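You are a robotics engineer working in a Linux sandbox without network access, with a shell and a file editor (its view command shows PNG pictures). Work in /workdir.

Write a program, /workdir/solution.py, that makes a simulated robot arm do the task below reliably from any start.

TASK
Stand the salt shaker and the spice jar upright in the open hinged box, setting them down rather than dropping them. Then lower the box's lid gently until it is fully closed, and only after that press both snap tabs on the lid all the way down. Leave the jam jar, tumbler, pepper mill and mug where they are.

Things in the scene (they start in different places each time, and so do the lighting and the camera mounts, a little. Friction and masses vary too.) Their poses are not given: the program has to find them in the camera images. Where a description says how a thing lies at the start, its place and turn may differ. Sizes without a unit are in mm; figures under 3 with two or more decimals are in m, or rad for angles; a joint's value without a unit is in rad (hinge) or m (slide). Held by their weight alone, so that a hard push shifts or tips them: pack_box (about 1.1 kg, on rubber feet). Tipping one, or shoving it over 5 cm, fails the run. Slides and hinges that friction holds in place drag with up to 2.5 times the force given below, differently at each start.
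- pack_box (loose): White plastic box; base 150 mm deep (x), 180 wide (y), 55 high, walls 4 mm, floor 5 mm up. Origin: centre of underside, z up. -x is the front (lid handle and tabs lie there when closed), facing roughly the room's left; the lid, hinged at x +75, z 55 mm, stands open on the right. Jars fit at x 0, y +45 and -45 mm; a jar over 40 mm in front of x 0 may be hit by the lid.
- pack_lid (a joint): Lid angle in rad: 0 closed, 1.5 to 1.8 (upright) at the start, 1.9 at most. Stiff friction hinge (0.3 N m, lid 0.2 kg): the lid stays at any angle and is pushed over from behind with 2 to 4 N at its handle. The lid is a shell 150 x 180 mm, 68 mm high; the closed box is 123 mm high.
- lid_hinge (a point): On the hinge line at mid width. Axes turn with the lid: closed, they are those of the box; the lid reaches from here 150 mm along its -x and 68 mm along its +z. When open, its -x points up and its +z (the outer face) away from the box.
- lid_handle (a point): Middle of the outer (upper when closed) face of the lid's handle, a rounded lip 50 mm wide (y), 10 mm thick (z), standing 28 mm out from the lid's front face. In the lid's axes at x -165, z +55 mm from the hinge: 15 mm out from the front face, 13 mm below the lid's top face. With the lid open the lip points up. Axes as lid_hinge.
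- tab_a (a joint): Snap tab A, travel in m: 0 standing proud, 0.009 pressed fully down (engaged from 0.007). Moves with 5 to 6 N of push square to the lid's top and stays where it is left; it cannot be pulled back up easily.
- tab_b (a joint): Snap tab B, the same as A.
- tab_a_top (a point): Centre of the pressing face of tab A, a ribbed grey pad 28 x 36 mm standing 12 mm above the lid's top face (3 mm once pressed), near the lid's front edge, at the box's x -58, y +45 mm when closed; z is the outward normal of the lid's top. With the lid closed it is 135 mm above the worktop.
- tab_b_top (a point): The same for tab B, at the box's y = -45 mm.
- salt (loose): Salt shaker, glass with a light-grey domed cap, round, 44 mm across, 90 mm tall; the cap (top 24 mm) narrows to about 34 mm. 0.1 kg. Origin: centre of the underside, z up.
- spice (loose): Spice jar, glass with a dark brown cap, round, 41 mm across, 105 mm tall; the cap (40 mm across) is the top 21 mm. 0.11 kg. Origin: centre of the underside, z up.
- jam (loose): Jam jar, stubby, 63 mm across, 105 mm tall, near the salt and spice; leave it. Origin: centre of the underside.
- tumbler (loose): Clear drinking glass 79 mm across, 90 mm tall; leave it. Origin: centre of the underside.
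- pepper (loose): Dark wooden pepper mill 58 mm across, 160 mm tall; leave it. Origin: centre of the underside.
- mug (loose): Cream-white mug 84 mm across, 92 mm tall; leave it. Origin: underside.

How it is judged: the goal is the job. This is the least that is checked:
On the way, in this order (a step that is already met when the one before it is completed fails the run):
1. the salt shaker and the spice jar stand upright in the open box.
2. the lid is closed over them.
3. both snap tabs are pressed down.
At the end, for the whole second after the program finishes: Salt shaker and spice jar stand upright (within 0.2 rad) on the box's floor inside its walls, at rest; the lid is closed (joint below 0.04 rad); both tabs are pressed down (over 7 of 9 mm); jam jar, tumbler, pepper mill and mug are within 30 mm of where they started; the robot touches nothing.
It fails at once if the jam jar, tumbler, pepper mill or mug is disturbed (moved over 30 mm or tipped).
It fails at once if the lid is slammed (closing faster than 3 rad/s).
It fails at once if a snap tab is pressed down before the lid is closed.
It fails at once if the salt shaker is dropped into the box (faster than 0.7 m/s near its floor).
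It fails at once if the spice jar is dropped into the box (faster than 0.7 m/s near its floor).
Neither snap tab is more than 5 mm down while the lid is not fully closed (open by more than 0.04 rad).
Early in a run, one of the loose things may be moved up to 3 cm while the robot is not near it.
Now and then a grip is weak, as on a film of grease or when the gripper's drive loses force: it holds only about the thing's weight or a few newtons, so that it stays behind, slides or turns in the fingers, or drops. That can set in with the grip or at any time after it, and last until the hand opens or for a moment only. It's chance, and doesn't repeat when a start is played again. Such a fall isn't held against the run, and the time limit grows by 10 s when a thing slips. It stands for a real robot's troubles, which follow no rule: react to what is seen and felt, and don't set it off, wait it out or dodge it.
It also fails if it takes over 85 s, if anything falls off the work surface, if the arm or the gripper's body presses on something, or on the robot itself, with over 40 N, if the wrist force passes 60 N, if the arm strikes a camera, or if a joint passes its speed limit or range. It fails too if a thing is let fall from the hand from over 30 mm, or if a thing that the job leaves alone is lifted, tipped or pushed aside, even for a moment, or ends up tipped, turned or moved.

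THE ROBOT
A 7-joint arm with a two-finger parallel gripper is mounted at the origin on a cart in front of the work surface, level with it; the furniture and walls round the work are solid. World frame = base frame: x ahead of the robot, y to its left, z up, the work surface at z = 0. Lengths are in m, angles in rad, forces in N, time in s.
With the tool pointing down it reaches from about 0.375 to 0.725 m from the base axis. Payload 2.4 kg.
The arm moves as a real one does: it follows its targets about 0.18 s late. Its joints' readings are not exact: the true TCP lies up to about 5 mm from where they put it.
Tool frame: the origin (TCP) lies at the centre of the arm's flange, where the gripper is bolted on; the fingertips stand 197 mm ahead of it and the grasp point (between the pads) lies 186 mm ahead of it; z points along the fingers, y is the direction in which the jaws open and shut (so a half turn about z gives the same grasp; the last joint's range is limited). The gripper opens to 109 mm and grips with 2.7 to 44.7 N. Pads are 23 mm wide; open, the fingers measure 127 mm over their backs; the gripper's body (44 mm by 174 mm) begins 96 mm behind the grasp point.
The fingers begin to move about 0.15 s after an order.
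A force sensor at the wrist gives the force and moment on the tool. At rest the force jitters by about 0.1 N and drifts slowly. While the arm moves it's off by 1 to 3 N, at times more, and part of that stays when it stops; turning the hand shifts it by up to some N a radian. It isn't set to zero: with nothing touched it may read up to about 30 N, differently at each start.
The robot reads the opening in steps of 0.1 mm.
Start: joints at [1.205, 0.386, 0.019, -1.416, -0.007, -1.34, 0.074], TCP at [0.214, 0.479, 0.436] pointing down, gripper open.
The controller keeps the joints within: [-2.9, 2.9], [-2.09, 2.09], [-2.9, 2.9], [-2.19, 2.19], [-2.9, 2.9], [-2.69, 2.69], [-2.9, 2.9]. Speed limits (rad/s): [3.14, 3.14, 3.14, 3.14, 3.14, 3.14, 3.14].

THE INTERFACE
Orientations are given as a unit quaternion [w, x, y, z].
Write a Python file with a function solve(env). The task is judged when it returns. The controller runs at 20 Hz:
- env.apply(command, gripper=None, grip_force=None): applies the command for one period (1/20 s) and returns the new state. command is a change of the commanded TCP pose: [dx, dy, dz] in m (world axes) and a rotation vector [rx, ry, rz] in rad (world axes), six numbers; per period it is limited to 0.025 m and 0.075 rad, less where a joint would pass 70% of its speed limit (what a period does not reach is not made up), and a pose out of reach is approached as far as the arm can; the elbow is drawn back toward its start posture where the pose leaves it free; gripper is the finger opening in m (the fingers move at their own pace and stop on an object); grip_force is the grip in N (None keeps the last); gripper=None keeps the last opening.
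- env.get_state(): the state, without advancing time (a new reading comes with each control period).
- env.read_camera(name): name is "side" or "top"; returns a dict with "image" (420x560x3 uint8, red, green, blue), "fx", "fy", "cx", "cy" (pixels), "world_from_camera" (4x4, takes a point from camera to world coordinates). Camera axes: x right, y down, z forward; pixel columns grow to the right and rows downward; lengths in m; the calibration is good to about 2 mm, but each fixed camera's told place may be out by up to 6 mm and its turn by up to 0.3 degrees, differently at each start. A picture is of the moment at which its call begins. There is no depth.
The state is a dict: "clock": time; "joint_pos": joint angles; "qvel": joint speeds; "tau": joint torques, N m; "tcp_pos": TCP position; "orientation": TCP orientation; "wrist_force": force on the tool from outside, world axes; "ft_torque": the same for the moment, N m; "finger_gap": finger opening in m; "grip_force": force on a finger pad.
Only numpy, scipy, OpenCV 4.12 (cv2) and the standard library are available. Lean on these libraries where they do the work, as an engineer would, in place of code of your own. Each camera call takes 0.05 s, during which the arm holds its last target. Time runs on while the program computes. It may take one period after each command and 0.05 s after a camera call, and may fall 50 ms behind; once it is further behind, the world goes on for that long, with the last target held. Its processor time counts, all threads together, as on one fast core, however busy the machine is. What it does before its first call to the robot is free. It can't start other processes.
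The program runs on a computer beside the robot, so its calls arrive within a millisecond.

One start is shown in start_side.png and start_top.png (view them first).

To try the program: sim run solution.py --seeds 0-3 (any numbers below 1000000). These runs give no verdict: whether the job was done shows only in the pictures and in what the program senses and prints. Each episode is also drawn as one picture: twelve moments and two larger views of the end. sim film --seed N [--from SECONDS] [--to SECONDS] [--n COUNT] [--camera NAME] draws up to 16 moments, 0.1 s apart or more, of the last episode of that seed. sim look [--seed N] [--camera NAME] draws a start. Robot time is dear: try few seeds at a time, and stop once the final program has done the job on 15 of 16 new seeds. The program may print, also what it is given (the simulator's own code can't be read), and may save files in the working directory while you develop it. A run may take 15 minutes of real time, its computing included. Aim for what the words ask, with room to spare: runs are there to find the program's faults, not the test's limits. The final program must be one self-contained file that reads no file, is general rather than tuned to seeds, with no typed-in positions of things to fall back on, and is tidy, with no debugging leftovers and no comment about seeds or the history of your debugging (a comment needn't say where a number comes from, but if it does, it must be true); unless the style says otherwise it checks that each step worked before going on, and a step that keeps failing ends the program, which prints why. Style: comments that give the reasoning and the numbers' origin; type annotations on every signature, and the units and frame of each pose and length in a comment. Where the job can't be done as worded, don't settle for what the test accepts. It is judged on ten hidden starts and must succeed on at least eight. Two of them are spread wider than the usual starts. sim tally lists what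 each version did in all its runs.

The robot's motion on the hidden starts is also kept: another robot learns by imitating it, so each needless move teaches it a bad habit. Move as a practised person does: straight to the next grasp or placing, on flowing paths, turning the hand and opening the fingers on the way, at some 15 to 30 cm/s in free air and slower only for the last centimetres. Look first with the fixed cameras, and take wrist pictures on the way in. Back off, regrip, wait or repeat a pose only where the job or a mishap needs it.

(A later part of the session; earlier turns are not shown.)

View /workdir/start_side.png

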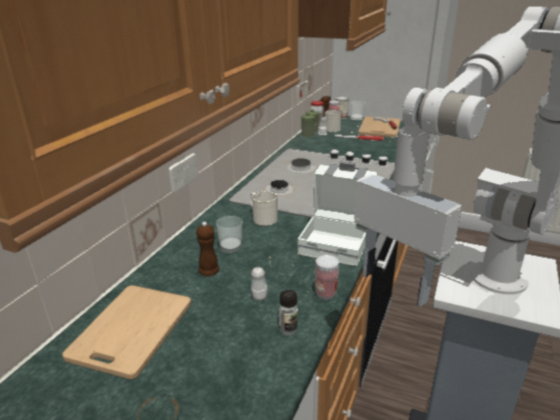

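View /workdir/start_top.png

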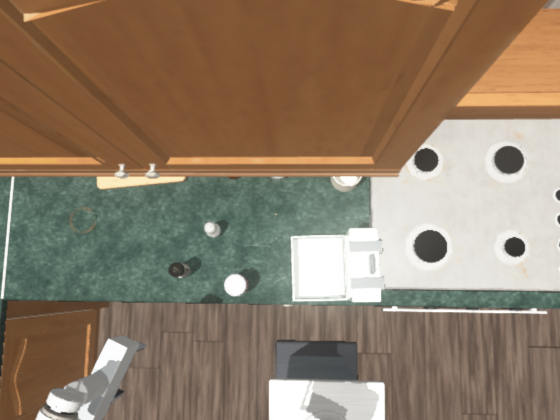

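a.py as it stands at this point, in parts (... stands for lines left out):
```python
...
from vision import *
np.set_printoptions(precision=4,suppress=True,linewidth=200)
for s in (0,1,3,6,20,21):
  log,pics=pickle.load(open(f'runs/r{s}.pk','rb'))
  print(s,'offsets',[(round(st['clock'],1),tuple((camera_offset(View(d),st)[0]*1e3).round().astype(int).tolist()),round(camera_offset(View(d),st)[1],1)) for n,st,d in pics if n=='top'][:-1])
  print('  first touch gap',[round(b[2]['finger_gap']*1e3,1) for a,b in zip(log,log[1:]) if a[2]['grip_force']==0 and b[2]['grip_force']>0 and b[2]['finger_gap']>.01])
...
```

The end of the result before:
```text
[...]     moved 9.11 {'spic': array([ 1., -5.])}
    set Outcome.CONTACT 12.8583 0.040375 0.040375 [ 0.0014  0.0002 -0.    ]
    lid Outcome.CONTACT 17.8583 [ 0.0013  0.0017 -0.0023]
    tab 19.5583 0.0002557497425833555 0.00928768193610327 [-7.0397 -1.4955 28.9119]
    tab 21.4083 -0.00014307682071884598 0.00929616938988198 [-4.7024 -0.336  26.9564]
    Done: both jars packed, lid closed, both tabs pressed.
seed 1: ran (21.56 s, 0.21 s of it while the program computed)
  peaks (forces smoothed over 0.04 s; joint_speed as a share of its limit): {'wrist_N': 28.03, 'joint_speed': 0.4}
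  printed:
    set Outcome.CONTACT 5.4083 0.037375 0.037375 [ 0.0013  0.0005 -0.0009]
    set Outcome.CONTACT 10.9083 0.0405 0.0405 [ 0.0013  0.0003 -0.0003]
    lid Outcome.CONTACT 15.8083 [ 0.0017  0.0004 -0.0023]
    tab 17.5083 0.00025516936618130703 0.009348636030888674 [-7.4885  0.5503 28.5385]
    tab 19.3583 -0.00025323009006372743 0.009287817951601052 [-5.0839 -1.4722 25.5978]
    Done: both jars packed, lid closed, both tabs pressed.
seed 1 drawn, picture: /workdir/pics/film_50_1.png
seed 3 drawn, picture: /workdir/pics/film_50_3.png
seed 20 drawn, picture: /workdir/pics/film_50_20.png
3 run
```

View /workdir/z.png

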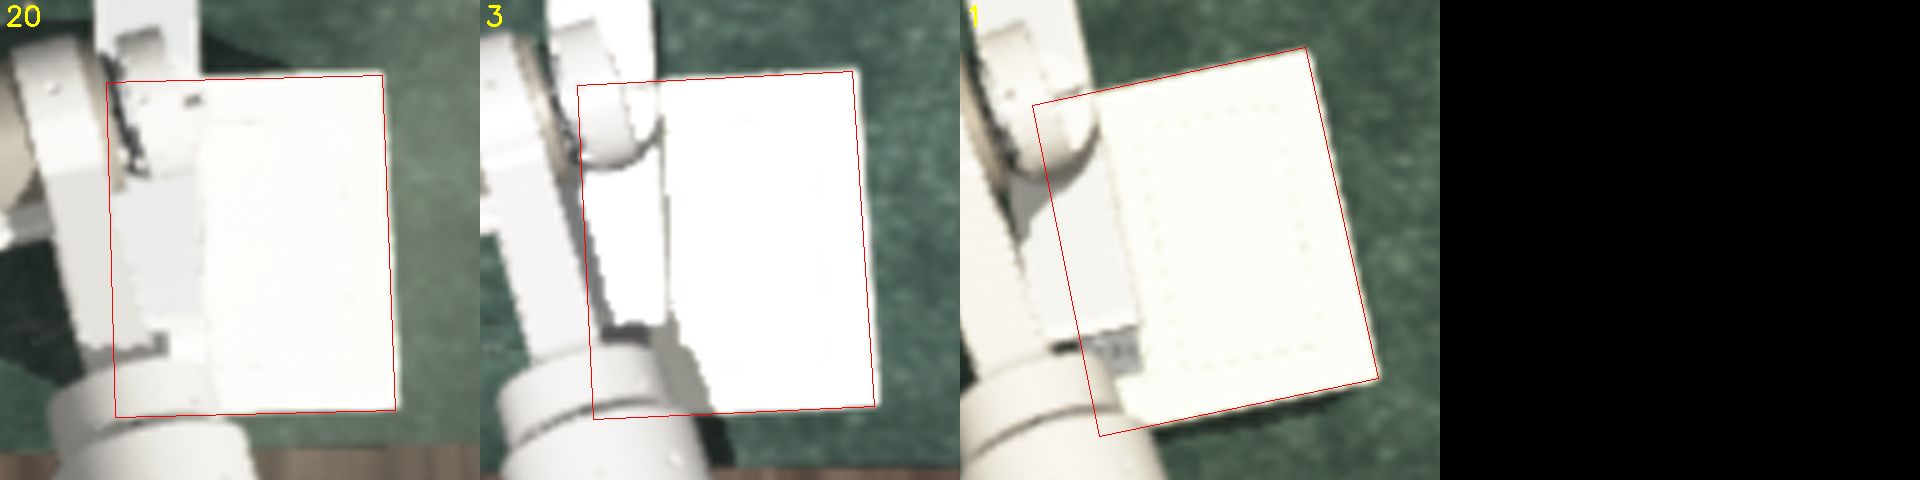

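```bash
cd /workdir; python3 tr.py 20 14.9 17.7 2; sim film --seed 20 --from 2.5 --to 7.8 --n 16 --camera top
cat > drop.py <<'E'

# test only: let go of the jar some periods after a chosen grasp
import zlib
_s0 = solve
def solve(env):
    rng=np.random.default_rng(zlib.crc32(env.read_camera('top')['world_from_camera'].tobytes())+SALT_N)
    which=int(rng.integers(1,3)) if WHICH is None else WHICH; delay=int(rng.integers(*DELAY)); print('DROP',which,delay)
    class D:
        n=0;t=None;held=False;gap=None
        def get_state(s): return env.get_state()
        def read_camera(s,n): return env.read_camera(n)
        def apply(s,c,gripper=None,grip_force=None):
            if s.t is not None:
                s.t+=1
                if delay<=s.t<delay+7 and gripper==0: gripper=s.gap+.003
            st=env.apply(c,gripper,grip_force)
            h=st['grip_force']>10 and st['finger_gap']>.02
            if h and not s.held:
                s.n+=1
                if s.n==which: s.t=0;s.gap=st['finger_gap']
            s.held=h
            return st
    _s0(D())
E
echo "SALT_N=0;WHICH=1;DELAY=(3,48)" > par.py; ./go.sh 30-37 "dbg.py par.py drop.py" | grep -v -E "peaks|printed|drawn"
cat > endp.py <<'E'
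from util import *
import sys
ims=[]
for s in sys.argv[1:]:
  log,pics=pickle.load(open(f'runs/r{s}.pk','rb'))
  im=cv2.resize(pics[-2][2]['image'][175:320,150:390,::-1],None,fx=2.5,fy=2.5,interpolation=cv2.INTER_CUBIC);cv2.putText(im,s,(5,25),0,.9,(0,255,255),2);ims.append(im)
while len(ims)%3: ims.append(ims[0]*0)
cv2.imwrite('z.png',np.vstack([np.hstack(ims[i:i+3]) for i in range(0,len(ims),3)]))
E
python3 endp.py $(seq 30 37)
```

View /workdir/z.png

View /workdir/pics/part_4_20.png

```text
14.95 [-0.0  8.9  1.3] [ 472.2 -107.8  238.9] [-2.6 -2.0 -0.0] 0.5 0.0
15.05 [-0.0  9.0  0.4] [ 472.2 -101.7  241.0] [-1.8 -8.9  1.2] 0.5 2.8
15.15 [-0.0  9.0 -0.5] [472.1 -85.1 243.3] [-4.0 -7.0  5.0] 0.5 3.1
15.25 [-0.0  8.9 -1.3] [472.0 -67.6 244.7] [-3.2 -7.1  7.6] 0.5 3.5
15.35 [-0.0  8.9 -1.3] [472.0 -49.0 243.8] [-4.1 -5.3  9.7] 0.5 3.4
15.45 [-0.0  8.8 -2.0] [471.9 -30.2 241.6] [-3.7 -4.1  8.5] 0.5 3.1
15.55 [-0.0  8.6 -2.8] [471.7 -12.0 237.9] [-3.7 -3.6  2.8] 0.5 2.4
15.65 [-0.0  8.3 -3.5] [471.5   4.7 233.7] [-1.9 -6.0 -1.3] 0.5 1.6
15.75 [-0.0  7.9 -4.3] [471.7  21.7 228.5] [-3.6 -6.3 -0.1] 0.5 1.6
15.85 [-0.0  6.8 -5.9] [471.9  38.3 221.5] [-2.9 -4.6  0.3] 0.5 1.5
15.95 [-0.0  6.1 -6.6] [472.0  53.8 212.2] [-3.6 -4.3  1.4] 0.5 1.3
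16.05 [-0.0  5.0 -6.6] [472.4  69.3 201.1] [-4.5 -3.3  1.8] 0.5 1.3
16.15 [-0.0  3.6 -5.6] [472.3  82.0 188.4] [-3.2 -2.6  1.1] 0.5 1.3
16.25 [-0.0  2.6 -4.6] [472.1  92.2 176.0] [-3.4 -2.3  1.8] 0.5 1.2
16.35 [-0.0  1.8 -3.7] [472.1 100.4 164.7] [-3.6 -3.8  2.9] 0.5 1.1
16.45 [-0.0  1.4 -3.1] [472.2 106.9 155.1] [-3.0 -3.1  2.3] 0.5 1.1
16.55 [-0.0  1.0 -2.4] [472.2 111.5 147.2] [-2.2 -3.7  2.4] 0.5 1.1
16.65 [-0.0  0.8 -2.0] [472.1 114.6 140.9] [-2.1 -2.4  2.1] 0.5 1.1
16.75 [-0.0  0.6 -1.6] [472.1 117.2 135.8] [-2.8 -3.0  2.0] 0.5 1.1
16.85 [-0.0  0.4 -1.2] [472.0 119.3 131.7] [-2.3 -3.6  1.9] 0.5 1.1
16.95 [-0.0  0.4 -1.2] [471.9 120.9 128.5] [-1.7 -3.8  2.2] 0.5 1.1
17.05 [-0.0  0.1 -1.2] [471.9 121.8 125.8] [-2.4 -3.0  2.7] 0.5 1.1
17.15 [ 0.0  0.0 -1.3] [471.9 122.7 123.3] [-2.6 -2.4  2.5] 0.5 1.2
17.25 [ 0.0  0.0 -1.3] [471.9 123.5 120.7] [-1.7 -3.1  2.2] 0.5 1.2
17.35 [ 0.0  0.0 -1.3] [471.9 124.1 118.9] [-3.4 -3.3 11.8] 0.5 5.7
17.45 [0.0 0.0 1.1] [471.9 124.1 118.7] [-5.5 -2.4 17.7] 0.5 8.8
17.55 [0.0 0.0 5.6] [471.8 124.0 118.9] [-1.7 -2.7  6.4] 0.5 3.1
17.65 [0.0 0.0 8.9] [468.1 126.6 121.8] [-1.9 -1.6  0.1] 0.5 0.0
picture: /workdir/pics/part_4_20.png
seed 30: ran (22.81 s, 0.26 s of it while the program computed)
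    DROP 1 33
    moved 1.41 {'spic': array([-19.,  19.])}
    salt shaker: sliding in the fingers, gripping harder
    set Outcome.CONTACT 5.1083 0.03725 0.032375 [0.0023 0.0004 0.0269]
    set Outcome.CONTACT 12.3083 0.0405 0.0405 [ 0.0013  0.0001 -0.0003]
    lid Outcome.CONTACT 17.0583 [ 0.0013  0.0002 -0.0023]
    tab 18.7583 -0.0004870758355732807 0.008648461935453572 [-7.1028 -0.5785 27.0983]
    tab 20.6083 -0.00018027418158175768 0.009302140317401314 [-4.7928 -0.0273 24.4738]
    Done: both jars packed, lid closed, both tabs pressed.
seed 31: ran (24.39 s, 0.39 s of it while the program computed)
    DROP 1 40
    moved 3.07 {'spic': array([ 4., 17.])}
    salt shaker: sliding in the fingers, gripping harder
    set Outcome.CONTACT 5.9167 0.03675 0.036625 [ 0.0016 -0.0004  0.0016]
    set Outcome.CONTACT 13.4167 0.0405 0.0405 [0.0014 0.0001 0.0002]
    lid Outcome.CONTACT 18.5167 [ 0.0015  0.0017 -0.0023]
    tab 20.2167 0.0001958257849086209 0.009322341293152903 [-7.9403  2.6688 31.9717]
    tab 22.0667 -0.00015206801380834856 0.009335253185041414 [-5.0494  0.1705 27.19  ]
    Done: both jars packed, lid closed, both tabs pressed.
seed 32: ran (9.7 s, 0.25 s of it while the program computed)
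    DROP 1 28
    moved 1.35 {'salt': array([ -8., -27.])}
    salt shaker: sliding in the fingers, gripping harder
    salt shaker: it slipped out of the fingers
    Stopped: the salt shaker is no longer standing on the worktop.
seed 33: ran (9.47 s, 0.27 s of it while the program computed)
    DROP 1 18
    moved 1.87 {'salt': array([ 7., 14.])}
    salt shaker: sliding in the fingers, gripping harder
    salt shaker: it slipped out of the fingers
    Stopped: the salt shaker is no longer standing on the worktop.
seed 34: ran (8.17 s, 0.28 s of it while the program computed)
    DROP 1 9
    spice jar: it slid in the fingers as it was lifted
    moved 6.67 {'salt': array([-12.,  14.])}
    Stopped: the spice jar is no longer standing on the worktop.
seed 35: ran (9.44 s, 0.29 s of it while the program computed)
    DROP 1 15
    salt shaker: sliding in the fingers, gripping harder
    salt shaker: it slipped out of the fingers
    moved 7.99 {'box': array([-15.,  20., -10.])}
    Stopped: the salt shaker is no longer standing on the worktop.
seed 36: ran (8.82 s, 0.33 s of it while the program computed)
    DROP 1 14
    spice jar: sliding in the fingers, gripping harder
    spice jar: it slipped out of the fingers
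    Stopped: the spice jar is no longer standing on the worktop.
seed 37: ran (28.37 s, 0.42 s of it while the program computed)
    DROP 1 21
    spice jar: sliding in the fingers, gripping harder
    spice jar: it slipped out of the fingers
    spice jar: the fingers did not close on it
    spice jar: the fingers did not close on it
    spice jar: the fingers did not close on it
    Stopped: the spice jar could not be put into the box in 4 tries.
8 run
```

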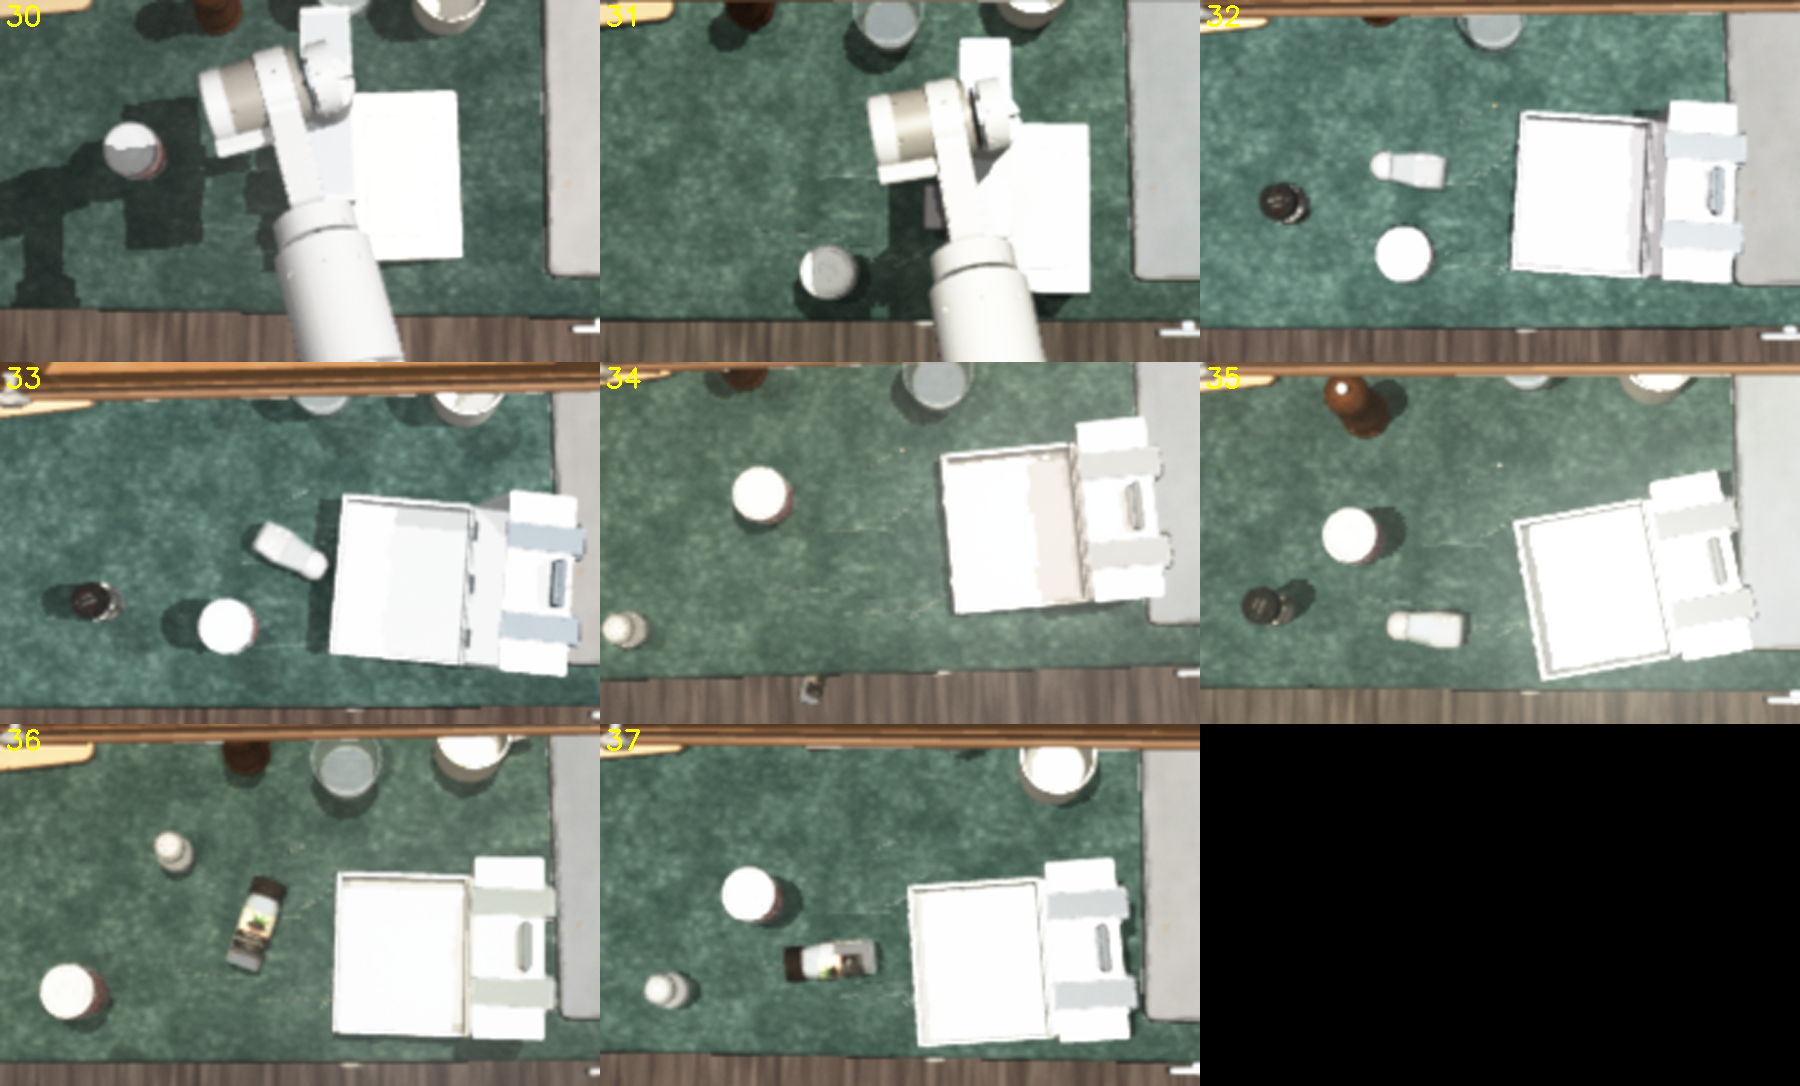

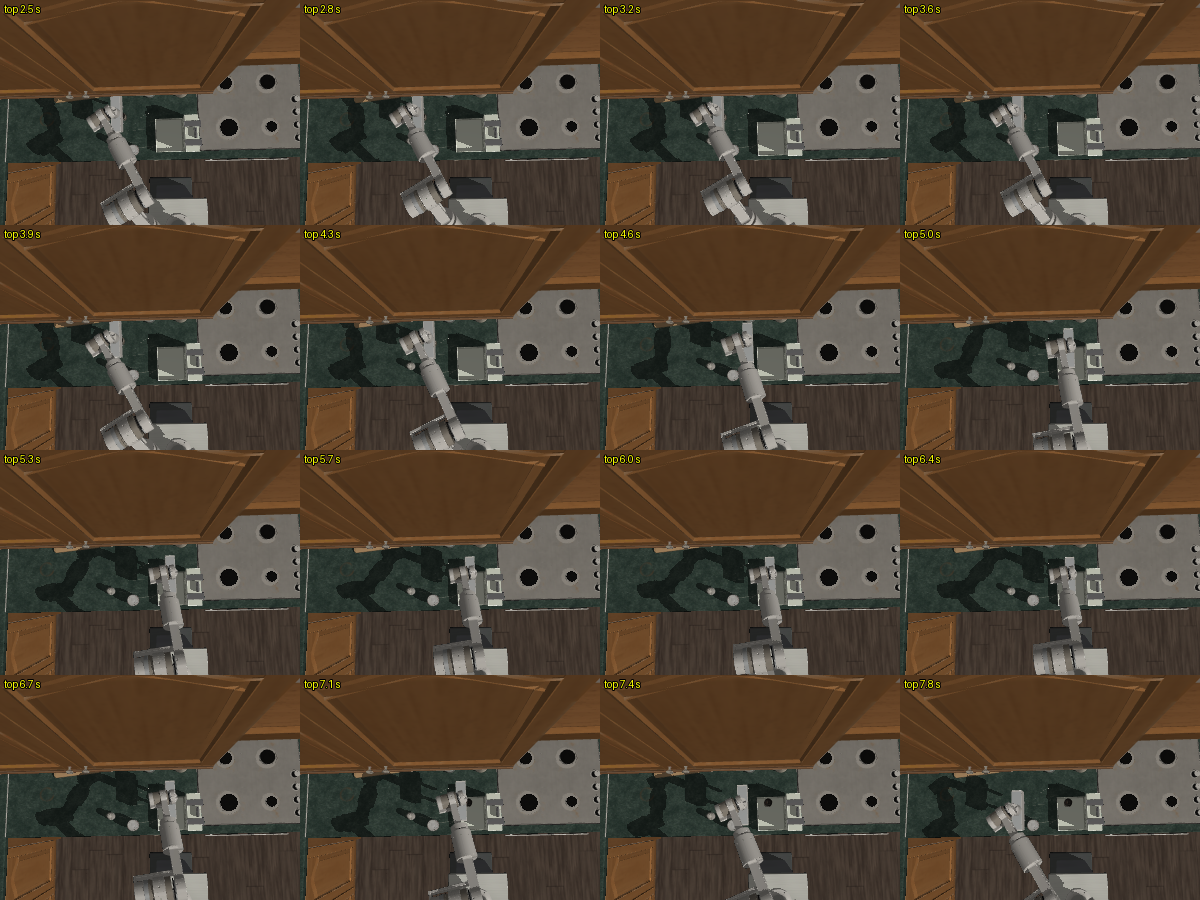

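```bash
cd /workdir; python3 tr.py 34 2.7 4.6; python3 - <<'E'
s=open('vision.py').read()
s=s.replace("seen > 0.65 and cap","seen > 0.7 and cap")
a=s.index("def fit_box(")
s=s[:a]+'''def find_fallen_jar(view: View, jar: Jar, open_worktop: Array) -> tuple[Array, float] | None:
    """Middle (world xy, m) and foot-to-cap direction (rad) of the jar if it lies on the cells of
    PLAN that open_worktop marks."""
    mask = (view.sample(view.solid, at_height(PLAN, jar.radius)) > 0.5) & open_worktop
    mask = cv2.morphologyEx(mask.astype(np.uint8), cv2.MORPH_OPEN, np.ones((3, 3)))
    count, labels = cv2.connectedComponents(mask)
    for label in range(1, count):
        cells = PLAN[labels == label]
        along = np.linalg.eigh(np.cov(cells.T))[1][:, 1]
        axes = np.array([along, [-along[1], along[0]]])
        local = cells @ axes.T
        length, width = np.ptp(local, axis=0)
        if abs(length - jar.height) > 0.018 or abs(width - 2 * jar.radius) > 0.012:
            continue
        middle = (local.min(axis=0) + local.max(axis=0)) / 2 @ axes
        # The spice jar's cap is its darker end, the salt shaker's its narrower one.
        ends = [(cells - middle) @ along * side > length / 2 - 0.020 for side in (1, -1)]
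        grey = view.sample(view.grey, at_height(cells, jar.radius)[None])[0]
        first, second = (np.median(grey[end]) if jar.dark_cap else end.sum() for end in ends)
        along = along if first < second else -along
        return middle, float(np.arctan2(along[1], along[0]))
    return None


def fit_jar_in_box(view: View, jar: Jar, guess: Array, span: float) -> tuple[Array, float]:
    """World xy (m) of an upright jar within span (m) of guess, and the share of its outline seen,
    where the background is the box: both jars are darker than that, in sun or shade."""
    out = heading(np.linspace(0, 2 * np.pi, 32, endpoint=False))
    height = jar.height if jar.dark_cap else jar.height / 2

    def score(centres: Array) -> Array:
        inside, outside = (view.sample(view.grey, at_height(centres[:, None] + out * (jar.radius + step), height))
                           for step in (-0.005, 0.003))
        return np.tanh((outside - inside) / (0.06 * outside + 1.0)).mean(axis=1)

    return search(score, guess, (span, span), (int(span / 0.0015) + 1,) * 2)


'''+s[a:]
s=s[:s.index("class Scene:")]+'''class Scene:
    """Where things are, in the world frame as the arm's joints measure it."""

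    def __init__(self, env: Any) -> None:
        self.env = env
        self.offset: Array | None = None  # the top camera's error, world xy, m
        view = self.look()
        self.pepper = find_pepper(View(env.read_camera("side")))  # world xy, m
        self.box, strength = find_box(view)  # world x, y (m) and yaw (rad)
        if strength < 0.15:
            raise Failure("the box is not to be seen")
        self.lid_angle = find_lid_angle(view, self.box)  # rad
        found = {jar: find_jar(view, jar) for jar in (SALT, SPICE, JAM)}
        self.standing = {jar: xy for jar, xy in found.items() if xy is not None}  # world xy, m
        self.fallen: dict[Jar, tuple[Array, float]] = {}  # middle (world xy, m), way of the cap (rad)
        self.packed: dict[Jar, Array] = {}  # box-frame xy, m
        for jar in (SALT, SPICE):
            if jar not in self.standing:
                raise Failure(f"the {jar.name} is not to be seen")
        # Whatever else covers the worktop (tumbler, mug, hob) matters only as something to keep off.
        self.edge = PLAN_X[np.argmax((view.sample(view.bare, at_height(PLAN, 0.0)) > 0.5).mean(axis=1) > 0.3)]
        covered = (view.sample(view.solid, at_height(PLAN, 0.05)) > 0.9) & self.open_worktop(0.02)
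        covered = cv2.morphologyEx(covered.astype(np.uint8), cv2.MORPH_OPEN, np.ones((3, 3)))
        self.clutter = PLAN[covered > cv2.erode(covered, np.ones((3, 3)))][::3]  # outlines, world xy, m

    def to_box(self, xy: Array) -> Array:
        """Box-frame xy (m) of world xy (..., 2) in m."""
        return (xy - self.box[:2]) @ heading(self.box[2] + np.array([0.0, np.pi / 2])).T

    def from_box(self, xy: Array) -> Array:
        """World xy (m) of box-frame xy (..., 2) in m."""
        return box_to_world(self.box, at_height(xy, 0.0))[..., :2]

    def open_worktop(self, margin: float) -> Array:
        """The cells of PLAN more than margin (m) from the worktop's edge, the box and the standing jars."""
        cells = np.linalg.norm(np.maximum(np.abs(self.to_box(PLAN)) - BOX_HALF, 0.0), axis=-1) > margin
        for jar, xy in self.standing.items():
            cells &= np.linalg.norm(PLAN - xy, axis=-1) > jar.radius + margin
        return cells & (PLAN[..., 0] > self.edge + margin)

    def obstacles(self, but: Jar) -> Array:
        """All but one jar as upright cylinders, in rows of world x, y, radius and height (m)."""
        jars = {**self.standing, **{jar: self.from_box(xy) for jar, xy in self.packed.items()}}
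        rows = [[*xy, jar.radius, jar.height] for jar, xy in jars.items() if jar is not but]
        if self.pepper is not None:  # the side view places it to about 15 mm
            rows.append([*self.pepper, PEPPER_RADIUS + 0.015, PEPPER_HEIGHT])
        x, y = (np.linspace(-half, half, 16) for half in BOX_HALF)
        walls = np.vstack([grid(x, y[[0, -1]]), grid(x[[0, -1]], y)])
        lid = grid(np.linspace(0.072, 0.170, 4), y)  # what it overhangs between 1.5 and 1.8 rad
        for xy, radius, height in ((self.from_box(walls), 0.002, WALL_TOP), (self.clutter, 0.0, CLUTTER_HEIGHT),
                                   (self.from_box(lid), 0.008, WALL_TOP + HANDLE_TIP)):
            rows += np.hstack([xy, np.tile([radius, height], (len(xy), 1))]).tolist()
        return np.array(rows)

    def look(self) -> View:
        """A top picture, corrected by where it shows the gripper."""
        state = self.env.get_state()
        view = View(self.env.read_camera("top"))
        offset, strength = camera_offset(view, state)
        if self.offset is None:
            self.offset = offset
        elif strength > 4.6 and np.linalg.norm(offset - self.offset) < 0.008:
            # Over the white box the gripper's outline is lost, and the fit is weak or far off.
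            self.offset = self.offset + 0.6 * (offset - self.offset)
        view.origin[:2] -= self.offset
        view.hide_arm(state)
        return view

    def update(self) -> View:
        """Follow the things that are in view: any of them may have been moved by up to 3 cm."""
        view = self.look()
        box, strength = fit_box(view, self.box, 0.036, 0.12)
        if strength > 0.25:
            self.box = box
        for jar, before in self.standing.items():
            xy, seen = fit_jar(view, jar, before, 0.036)
            # A half-hidden jar is fitted up to 6 mm off, so there only a clear move is believed.
            if seen > 0.8 or (seen > 0.45 and np.linalg.norm(xy - before) > 0.008):
                self.standing[jar] = xy
        return view

    def locate(self, jar: Jar) -> None:
        """Find a jar that has got away: lying on the worktop, standing on it, or standing in the box."""
        for record in (self.standing, self.fallen, self.packed):
            record.pop(jar, None)
        view = self.update()
        if (lie := find_fallen_jar(view, jar, self.open_worktop(0.006))) is not None:
            self.fallen[jar] = lie
        elif (xy := find_jar(view, jar)) is not None:
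            self.standing[jar] = xy
        else:
            guesses = self.from_box(grid([-0.035, 0.0, 0.035], [-0.051, -0.017, 0.017, 0.051]))
            fits = [fit_jar_in_box(view, jar, guess, 0.018) for guess in guesses]
            fits = [(xy, seen) for xy, seen in fits if seen > IN_BOX_SEEN and all(
                np.linalg.norm(self.to_box(xy) - other) > 0.03 for other in self.packed.values())]
            if not fits:
                raise Failure(f"the {jar.name} is neither on the worktop nor upright in the box")
            self.packed[jar] = self.to_box(max(fits, key=lambda fit: fit[1])[0])
'''
a=s.index("def rectangle_distance");b=s.index("def box_to_world")
s=s[:a]+s[b:]
s=s.replace("PEPPER_RADIUS, PEPPER_HEIGHT = 0.029, 0.160\n","PEPPER_RADIUS, PEPPER_HEIGHT = 0.029, 0.160\nCLUTTER_HEIGHT = 0.092  # the mug; the tumbler is lower\n")
s=s.replace("len(PLAN_Y), 2)\n","len(PLAN_Y), 2)\nIN_BOX_SEEN = 0.6\n")
open('vision.py','w').write(s)

s=open('motion.py').read()
s=s.replace('''def flange_pose(''','''def hand_turn(poses: Array) -> Rotation:
    """World orientation of the tool for one hand pose or for rows of them."""
    yaw, pitch = poses[..., 3], poses[..., 4]
    return Rotation.from_euler("ZXY", np.stack([yaw + np.pi / 2, np.full_like(yaw, np.pi), pitch], -1))


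def hand_room(poses: Array, opening: float, obstacles: Array) -> Array:
    """For each row of hand poses, the least gap (m) between the hand, opened so far (m), and the
    obstacles (see Scene.obstacles). They stand on the worktop, so the way down is clear as well."""
    finger = (opening + FINGER_THICKNESS) / 2
    spheres = np.vstack([  # tool x, y, z from the grasp point, and radius, m
        grid([-0.0065, 0.0065], [-finger, finger], [0.005, -0.02, -0.045, -0.07], [0.006]),
        grid([0.0], np.linspace(-0.066, 0.066, 5), [-0.118, -0.158], [0.028]),
        [[0.0, 0.0, -0.22, 0.035], [0.0, 0.0, -WRIST_REACH, 0.11]]])
    centres = poses[:, None, :3] + spheres[:, :3] @ hand_turn(poses).as_matrix().transpose(0, 2, 1)
    room = np.full(len(poses), 0.05)  # more than this is plenty, so only nearer obstacles are tried
    for centre, radius in zip(centres.transpose(1, 0, 2), spheres[:, 3]):
        near = obstacles[obstacles[:, 3] > centre[:, 2].min() - radius - 0.05]
        level = np.maximum(cdist(centre[:, :2], near[:, :2]) - near[:, 2], 0.0)
        gaps = np.hypot(level, np.maximum(centre[:, 2:] - near[:, 3], 0.0)) - radius
        room = np.minimum(room, gaps.min(axis=1, initial=np.inf))
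    return room


def reachable(poses: Array) -> Array:
    """For each row of hand poses, whether the wrist is within reach and short of the cabinet."""
    wrist = poses[:, :3] - hand_turn(poses).apply([0.0, 0.0, WRIST_REACH])
    radius = np.linalg.norm(wrist[:, :2], axis=1)
    return (radius > 0.39) & (radius < 0.70) & ((wrist[:, 0] < WRIST_MAX_X) | (poses[:, 4] == 0.0))


def flange_pose(''',1)
s=s.replace('''turn = Rotation.from_euler("ZXY", [pose[3] + np.pi / 2, np.pi, pose[4]])''','turn = hand_turn(pose)')
s=s.replace('''        """Stop pressing down: the command, which runs ahead of the arm, comes back to its height."""
        self.step(raised(self.pose, max(self.grasp_point[2] - self.pose[2], 0.0)))''','''        """Stop going up or down: the command, which runs ahead of the arm, comes back to its height."""
        self.step(raised(self.pose, self.grasp_point[2] - self.pose[2]))''')
open('motion.py','w').write(s)
s=open('vision.py').read().replace("from scipy.spatial.transform","from scipy.spatial.distance import cdist\nfrom scipy.spatial.transform");open('vision.py','w').write(s)

s=open('task.py').read()
a=s.index("    def run(self)");b=s.index("    # ---- lid")
s=s[:a]+'''    def run(self) -> None:
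        """Do the whole job."""
        standing = self.scene.standing
        # The jar nearer to the box comes first: with the hand at the box, the wrist would hide it.
        jars = sorted((SALT, SPICE), key=lambda jar: -self.scene.to_box(standing[jar])[0])
        outer = max(jars, key=lambda jar: standing[jar][0])
        slots = {jar: np.array([SLOT_X, SLOT_Y if jar is outer else -SLOT_Y]) for jar in jars}
        for jar in jars:
            self.pack(jar, slots[jar])
        self.go_behind_lid()
        lid_top = self.close_lid()
        for y in (-TAB_Y, TAB_Y):
            self.press_tab(y, lid_top)
        self.arm.follow([Leg(raised(self.arm.pose, 0.06))])
        self.arm.hold(0.2)

    def box_pose(self, point: Array | Sequence[float]) -> Array:
        """Hand pose with the grasp point at a box-frame point (m) and the jaws along the box's y."""
        x, y, z = box_to_world(self.scene.box, np.asarray(point))
        return np.array([x, y, z, self.scene.box[2] + np.pi / 2, 0.0])

    def way_up(self, height: float = OVER_JARS) -> list[Leg]:
        """The leg that takes the fingers straight up to world z height (m), if they are below it."""
        rise = height - self.arm.pose[2]
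        return [Leg(raised(self.arm.pose, rise), 0.22, 0.035)] if rise > 0.005 else []

    def approach(self, plan: Callable[[], list[Leg]], height: float, looks: Sequence[float],
                 until: Callable[[], bool] = lambda: False) -> Outcome:
        """Rise to world z height (m) and follow plan(). At each of the level distances `looks` (m)
        from its end, take a picture without stopping and plan afresh."""
        arm, legs = self.arm, plan()
        for distance in looks:
            if arm.distance_to(legs[-1].pose) > distance:
                outcome = arm.follow(self.way_up(height) + legs, lambda: until() or (
                    arm.distance_to(legs[-1].pose) < distance and arm.pose[2] > height - 0.003))
                if outcome is not Outcome.INTERRUPTED or until():
                    return outcome
                arm.run_ahead(legs)
                self.scene.update()
                legs = plan()
        return arm.follow(self.way_up(height) + legs, until)

    # ---- jars

    def pack(self, jar: Jar, slot: Array) -> None:
        """Stand the jar at slot (box-frame xy, m), going on from wherever a mishap leaves it."""
        scene = self.scene
        for _ in range(ATTEMPTS):
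            try:
                if jar in scene.fallen:
                    self.right(jar)
                    self.find_again(jar, slot)
                else:
                    self.pick(jar)
                    self.carry(jar, slot)
            except Mishap as mishap:
                print(f"The {jar.name} {mishap}.")
                self.find_again(jar, slot)
            if jar in scene.packed:
                return
        raise Failure(f"the {jar.name} could not be put into the box in {ATTEMPTS} tries")

    def base_height(self, xy: Array) -> float:
        """World z (m) of what a jar at world xy (m) stands on."""
        return BOX_FLOOR if np.all(np.abs(self.scene.to_box(xy)) < BOX_HALF) else 0.0

    def grasp_pose(self, jar: Jar) -> Array:
        """Hand pose on the jar, turned from the yaw it is set down with only as its neighbours demand."""
        xy = self.scene.standing[jar]
        turns = np.arange(-16, 13) / 10  # rad; the last joint's range ends soon after the upper end
        yaws = self.scene.box[2] + np.pi / 2 + turns
        poses = grid([xy[0]], [xy[1]], [self.base_height(xy) + jar.grip_height], yaws, [0.0])
        room = hand_room(poses, APPROACH_OPENING, self.scene.obstacles(but=jar))
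        return poses[np.argmax(room.clip(max=0.020) - 0.003 * np.abs(turns))]

    def way_in(self, goal: Array, height: float = OVER_JARS) -> list[Leg]:
        """Legs that bring the open fingers over hand pose goal at world z height (m) and down to it."""
        return [Leg(raised(goal, height - goal[2]), FAST, 0.035, APPROACH_OPENING),
                Leg(raised(goal, 0.015), 0.16, contact=BUMP), Leg(goal, NEAR, contact=BUMP)]

    def pick(self, jar: Jar) -> None:
        """Bring the open fingers round the standing jar, unless they are there already, and grip it."""
        arm = self.arm
        if arm.distance_to(self.scene.standing[jar]) > 0.005 or arm.pose[2] > jar.height:
            # One look while the jar is in full view, and a last one before the descent begins.
            outcome = self.approach(lambda: self.way_in(self.grasp_pose(jar)), OVER_JARS, (0.17, 0.07))
            if outcome is Outcome.CONTACT:
                raise Mishap("was not where the fingers came down")
        if abs(self.grip() - jar.grip_width) > 0.004:
            raise Mishap("was not gripped squarely")

    def grip(self) -> float:
        """Close the jaws and return their gap (m); a grip that does not build up is taken again."""
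        arm = self.arm
        for _ in range(ATTEMPTS):
            arm.opening, arm.grip = 0.0, GRIP
            arm.hold(PERIOD)
            self.scene.update()  # while the fingers close
            if arm.hold(0.9, lambda: arm.state["grip_force"] > 0.7 * GRIP) or self.lost():
                return arm.state["finger_gap"]
            print("The grip is weak; gripping again.")
            self.release()
        raise Failure("the gripper gives no force")

    def lost(self) -> bool:
        """Whether the closed jaws hold nothing."""
        return self.arm.state["finger_gap"] < 0.020

    def release(self) -> None:
        """Open the jaws just enough to clear a jar (6 mm a side), as room in the box is tight."""
        arm = self.arm
        arm.opening = max(arm.opening or 0.0, 0.056)
        arm.ease_off()
        self.scene.update()  # while the fingers open
        if not arm.hold(1.5, lambda: arm.state["finger_gap"] > 0.049):
            raise Failure("the fingers do not open")

    def carry(self, jar: Jar, slot: Array) -> None:
        """Lift the gripped jar, take it to slot (box-frame xy, m) and set it down by feel. A jar that
        slides as it is lifted is put back instead, to be gripped afresh."""
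        arm, scene = self.arm, self.scene
        source, width = arm.pose.copy(), arm.state["finger_gap"]
        held_at = arm.grasp_point[2] - self.base_height(source[:2])  # the arm's height error included
        del scene.standing[jar]
        # As low as the things along the way allow, so that a fall is short.
        things = scene.obstacles(but=jar)
        way = np.linspace(source[:2], scene.from_box(slot), 30)
        passed = cdist(way, things[:, :2]).min(axis=0) < things[:, 2] + 0.048
        height = held_at + things[passed, 3].max(initial=WALL_TOP) + CARRY_CLEARANCE

        def slipping() -> bool:  # both jars narrow toward the top, so the jaws close on a sliding one
            return abs(arm.state["finger_gap"] - width) > 0.0006 or arm.state["grip_force"] < 0.4 * GRIP

        def goal(above: float = 0.0) -> Array:
            return self.box_pose(np.append(slot, held_at + BOX_FLOOR + above))

        def over(level: float) -> Leg:
            return Leg(hand_pose(goal(), level, goal()[3]), FAST, 0.045, contact=BUMP)

        outcome = self.approach(lambda: [
            over(height), Leg(goal(0.035), 0.18, contact=BUMP), Leg(goal(0.008), 0.09, contact=BUMP),
            Leg(goal(-0.010), CREEP, contact=3.5)], height, (0.14,), slipping)
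        if outcome is Outcome.INTERRUPTED:
            print(f"The {jar.name} slides in the fingers.")
            arm.grip = FIRM_GRIP
            if arm.distance_to(source) < 0.01 and arm.grasp_point[2] < source[2] + 0.04:
                arm.ease_off()
                self.set_down(source, 0.055)
                scene.standing[jar] = source[:2]
                return
            onward = [over(height + 0.015)] if arm.distance_to(goal()) > 0.03 else []
            self.set_down(goal(), 0.055, self.way_up(height + 0.015) * len(onward) + onward)
        else:
            self.let_go(goal())
        print('set', outcome, arm.state['clock'], width, arm.grasp_point - goal()[:3])
        scene.packed[jar] = slot

    def set_down(self, goal: Array, early: float, before: Sequence[Leg] = ()) -> None:
        """After the legs `before`, lower the held jar to hand pose goal, where it may touch up to
        `early` (m) too soon, and let go."""
        above = raised(goal, early if before else np.clip(self.arm.pose[2] - goal[2], 0.0, early))
        self.arm.follow([*before, Leg(above, 0.18, contact=BUMP),
                         Leg(raised(goal, -0.012), 0.04, contact=4.0)], self.lost)
        self.let_go(goal)

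    def let_go(self, goal: Array) -> None:
        """Release a jar that has been lowered toward hand pose goal, if it has got there."""
        arm = self.arm
        if self.lost():
            raise Mishap("slipped out of the fingers")
        # Resting on the wall or on another jar, it would stand 50 mm or more too high.
        if arm.distance_to(goal) > 0.01 or arm.grasp_point[2] > goal[2] + 0.046:
            raise Failure("the jar in the hand met something on its way")
        self.release()

    # ---- recovery

    def find_again(self, jar: Jar, slot: Array) -> None:
        """Get the arm out of the picture and find the jar that belongs at slot (box-frame xy, m)."""
        arm, scene = self.arm, self.scene
        if arm.speed > 0.0 and arm.pose[2] < OVER_JARS:
            arm.ease_off()
        if not self.lost():
            self.release()
        arm.follow(self.way_up(OVER_FALLEN) + [Leg(self.lookout, opening=APPROACH_OPENING)])
        arm.hold(0.3)
        scene.locate(jar)
        if jar in scene.packed:  # it may stay where it fell if it leaves room for the lid and the other jar
            x, y = scene.packed[jar]
            crowding = len(scene.packed) == 1 and np.hypot(x - slot[0], y + slot[1]) < 0.064
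            if x < -0.030 or crowding:
                scene.standing[jar] = scene.from_box(scene.packed.pop(jar))

    def right(self, jar: Jar) -> None:
        """Stand a fallen jar up on the worktop: grip it with the hand leaning toward its cap, and
        lean the hand as far the other way. Where that grip is barred, lay the jar down better first."""
        arm, scene = self.arm, self.scene
        middle, way = scene.fallen.pop(jar)
        things = scene.obstacles(but=jar)
        z = jar.radius + 0.005  # keeps the leaning fingertips' corners 10 mm off the worktop

        def rating(poses: Array) -> Array:
            return np.where(reachable(poses), hand_room(poses, APPROACH_OPENING, things), -1.0)

        spots = PLAN[::5, ::5][scene.open_worktop(0.07)[::5, ::5]]
        spots = spots[(spots[:, 0] < WRIST_MAX_X) & (spots[:, 1] > scene.box[1])]
        spots = spots[(cdist(spots, things[:, :2]) - things[:, 2]).min(axis=1) > 0.07]
        # With its jaws at the yaw a quarter turn left of the cap's way, a positive pitch leans the
        # hand toward the cap. Half a turn of yaw with the pitch reversed is the same grip.
        flipped = not -2.0 <= (way + np.pi / 2 + np.pi) % (2 * np.pi) - np.pi < np.pi - 2.0
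        yaw = (way + np.pi / 2 + 2.0) % np.pi - 2.0  # within the last joint's range
        lean = -np.pi / 4 if flipped else np.pi / 4
        along = jar.grip_height + 0.003 - jar.height / 2  # above its centre of mass, it hangs upright
        start = hand_pose(middle + along * heading(way), z, yaw, lean)
        places = grid(np.arange(len(spots)), np.arange(-3.4, 0.9, 0.3))
        spots, yaws = spots[places[:, 0].astype(int)], places[:, 1]
        if rating(start[None])[0] > 0.004:
            ends = np.column_stack([at_height(spots, jar.grip_height + 0.003), yaws, np.full(len(yaws), -lean)])
            room = rating(ends)
        else:
            start = hand_pose(middle, z, yaw)
            ends = np.column_stack([at_height(spots, z), yaws, np.zeros(len(yaws))])
            room = np.minimum(rating(ends), rating(ends + [0.0, 0.0, 0.0, 0.0, lean]) - 0.01)
        if rating(start[None])[0] < 0.0 or room.max(initial=0.0) < 0.005:
            raise Failure(f"there is no room to pick up the fallen {jar.name}")
        effort = np.linalg.norm((ends - start) * POSE_WEIGHTS, axis=1)
        end = ends[np.argmax(room.clip(max=0.03) - 0.03 * effort)]
        print('right',middle,way,start,end)

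        if arm.follow(self.way_in(start, OVER_FALLEN)) is Outcome.CONTACT or self.grip() < 0.03:
            raise Mishap("could not be picked up where it lay")
        arm.grip = FIRM_GRIP
        self.set_down(end, 0.015, self.way_up(OVER_FALLEN) + [Leg(raised(end, OVER_FALLEN - end[2]), 0.2, 0.03)])

'''+s[b:]
a=s.index("    def close_lid");b=s.index("        # 0.18 m/s turns")
s=s[:a]+'''    def go_behind_lid(self) -> None:
        """Shut the fingers and take them over the lid, to just above where the push begins."""
        behind = self.push_pose(self.scene.lid_angle, 0.024)
        over = WALL_TOP + HANDLE_TIP + 0.022 + TIP  # the fingertips clear the handle by 22 mm
        legs = [Leg(self.box_pose([0.035, 0.0, over]), FAST, 0.04, opening=0.0),
                Leg(hand_pose(behind, over, behind[3]), FAST, 0.025), Leg(behind, 0.15)]
        self.arm.follow(self.way_up() + legs, lambda: self.arm.distance_to(behind) < 0.002)
        view = self.scene.look()
        print('inbox', [(j.name[:4], (1e3*(self.scene.to_box(f[0])-xy)).round(), round(f[1],2)) for j, xy in self.scene.packed.items() for f in [fit_jar_in_box(view, j, self.scene.from_box(xy), 0.024)]])

    def close_lid(self) -> float:
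        """Push the lid shut along its arc. Returns its top's world z (m) as felt."""
        arm, start = self.arm, self.scene.lid_angle
        shut = self.push_pose(0.0)
        legs = [Leg(self.push_pose(start, 0.024), 0.15, 0.010)]
'''+s[b:]
s=s.replace("contact=14.0","contact=22.0")
s=s.replace("ATTEMPTS = 4 ","ATTEMPTS = 6 ").replace("CARRY_CLEARANCE =","OVER_FALLEN = 0.190  # the same for a jar held at any slant, which reaches 67 mm from the grasp point\nCARRY_CLEARANCE =",1)
open('task.py','w').write(s)
E
cat vision.py motion.py task.py > solution.py; python3 - <<'E'
import sys; sys.path.insert(0,'/workdir')
from solution import *
for p in ([0,0,0,np.pi/2,np.pi/4],[0,0,0,0,np.pi/4]): print(-hand_turn(np.array(p)).apply([0,0,1]), hand_turn(np.array(p)).apply([0,1,0]))
E
```

```text
2.72 [0.0 0.0 0.0] [442.8 309.8  62.0] [ 0.3 -0.2  0.2] 70.8 0.0
2.77 [0.0 0.0 0.0] [442.7 309.9  61.8] [ 0.3 -0.3 -0.1] 64.9 0.0
2.82 [0.0 0.0 0.0] [442.6 310.0  61.6] [ 0.5 -0.2  0.2] 58.1 0.0
2.87 [0.0 0.0 0.0] [442.5 310.1  61.5] [0.4 0.1 0.1] 50.9 0.0
2.92 [0.0 0.0 0.0] [442.4 310.1  61.5] [ 0.1 -0.1  0.8] 43.6 0.6
2.97 [0.0 0.0 0.0] [442.3 310.2  61.4] [-0.0 -0.5  0.4] 40.5 18.0
3.02 [0.0 0.0 1.1] [442.3 310.2  61.4] [ 0.2 -0.5  0.5] 40.5 18.0
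3.07 [0.0 0.0 3.4] [442.3 310.2  61.4] [ 0.0 -0.3  0.3] 40.5 18.0
3.12 [0.0 0.0 5.6] [442.2 310.1  61.4] [-0.2 -0.1  0.5] 40.5 13.9
3.17 [0.0 0.0 7.9] [441.9 310.0  61.6] [ 0.6  0.9 -1.8] 40.6 8.3
3.22 [ 0.0  0.0 10.1] [440.8 309.1  64.0] [-0.1  0.5 -2.8] 40.5 18.1
3.27 [ 0.0  0.0 11.0] [439.9 308.2  69.2] [-0.9 -1.2 -1.7] 40.4 18.0
3.32 [ 0.0  0.0 11.0] [440.4 308.7  76.6] [-0.3  0.2 -2.2] 40.4 18.0
3.37 [ 0.0  0.0 11.0] [441.1 309.2  85.4] [ 1.0 -0.4 -0.9] 40.4 18.0
3.42 [ 0.4 -0.9 11.2] [441.7 309.6  95.1] [ 1.3 -0.9 -0.8] 40.4 18.0
3.47 [ 1.4 -3.3  9.9] [442.1 309.8 105.3] [-0.2 -1.2 -1.1] 40.4 18.0
3.52 [ 2.3 -5.5  7.1] [442.3 309.9 115.8] [ 0.1 -0.5 -0.5] 40.4 18.0
3.57 [ 3.3 -7.9  4.7] [442.3 309.6 126.1] [ 0.2 -0.7  0.4] 42.2 0.0
3.62 [-1.7  4.0 -9.0] [442.9 308.3 135.1] [-2.1  1.7 -0.1] 43.1 0.0
3.67 [-1.7  4.0 -9.0] [445.0 304.1 141.4] [ 0.8 -0.6  1.3] 43.4 0.0
3.72 [-1.7  4.0 -9.0] [446.4 300.0 143.1] [-0.1 -1.0  1.1] 43.5 0.0
3.77 [-1.4  3.3 -8.2] [448.4 297.8 142.2] [ 0.9 -1.6  1.6] 43.5 0.0
3.82 [-0.6  1.5 -6.5] [448.9 299.8 138.1] [ 2.2  0.6 -0.3] 43.5 0.0
3.87 [-0.2  0.5 -4.7] [446.7 303.7 131.5] [ 0.8 -0.2 -0.4] 43.5 0.0
3.92 [-0.0  0.1 -3.4] [444.1 307.7 124.6] [-0.9  0.7 -0.1] 40.2 0.0
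3.97 [ 0.0  0.0 -3.0] [441.9 310.7 118.4] [-1.2  1.2 -1.0] 34.4 0.0
4.02 [ 0.0  0.0 -3.0] [441.8 311.1 113.2] [ 0.7  0.0 -0.8] 27.6 0.0
4.07 [ 0.0  0.0 -3.0] [441.5 311.4 108.8] [ 0.2 -0.5 -0.8] 20.4 0.0
4.12 [ 0.0  0.0 -3.0] [441.4 311.6 105.0] [ 1.0  0.2 -0.1] 13.1 0.0
4.17 [ 0.0  0.0 12.6] [441.5 311.5 101.5] [-0.1  0.0  0.0] 5.9 0.0
4.22 [0.0 0.0 0.0] [441.5 311.1  99.8] [ 0.2  0.1 -1.2] 2.0 0.0
4.27 [0.0 0.0 0.0] [441.4 310.3 100.1] [ 0.5 -0.6  0.2] 0.8 0.0
4.32 [0.0 0.0 0.0] [440.8 309.5 100.4] [ 0.3 -0.5 -1.0] 3.9 0.0
4.37 [0.0 0.0 0.0] [440.9 309.1 101.5] [ 0.4 -0.5 -0.5] 9.8 0.0
4.42 [0.0 0.0 0.0] [441.3 309.2 102.6] [ 0.1 -0.5 -0.3] 16.6 0.0
4.47 [0.0 0.0 0.0] [441.6 309.3 103.5] [-0.1 -0.4  0.2] 23.9 0.0
4.52 [0.0 0.0 0.0] [441.8 309.4 104.2] [0.2 0.3 0.1] 31.1 0.0
4.57 [0.0 0.0 0.0] [442.0 309.5 104.7] [ 0.2  0.1 -0.1] 38.4 0.0
[ 7.07106781e-01 -1.73191211e-16  7.07106781e-01] [1.2246468e-16 1.0000000e+00 1.2246468e-16]
[-2.77555756e-16 -7.07106781e-01  7.07106781e-01] [ 1.00000000e+00 -2.63677968e-16  1.11022302e-16]
```

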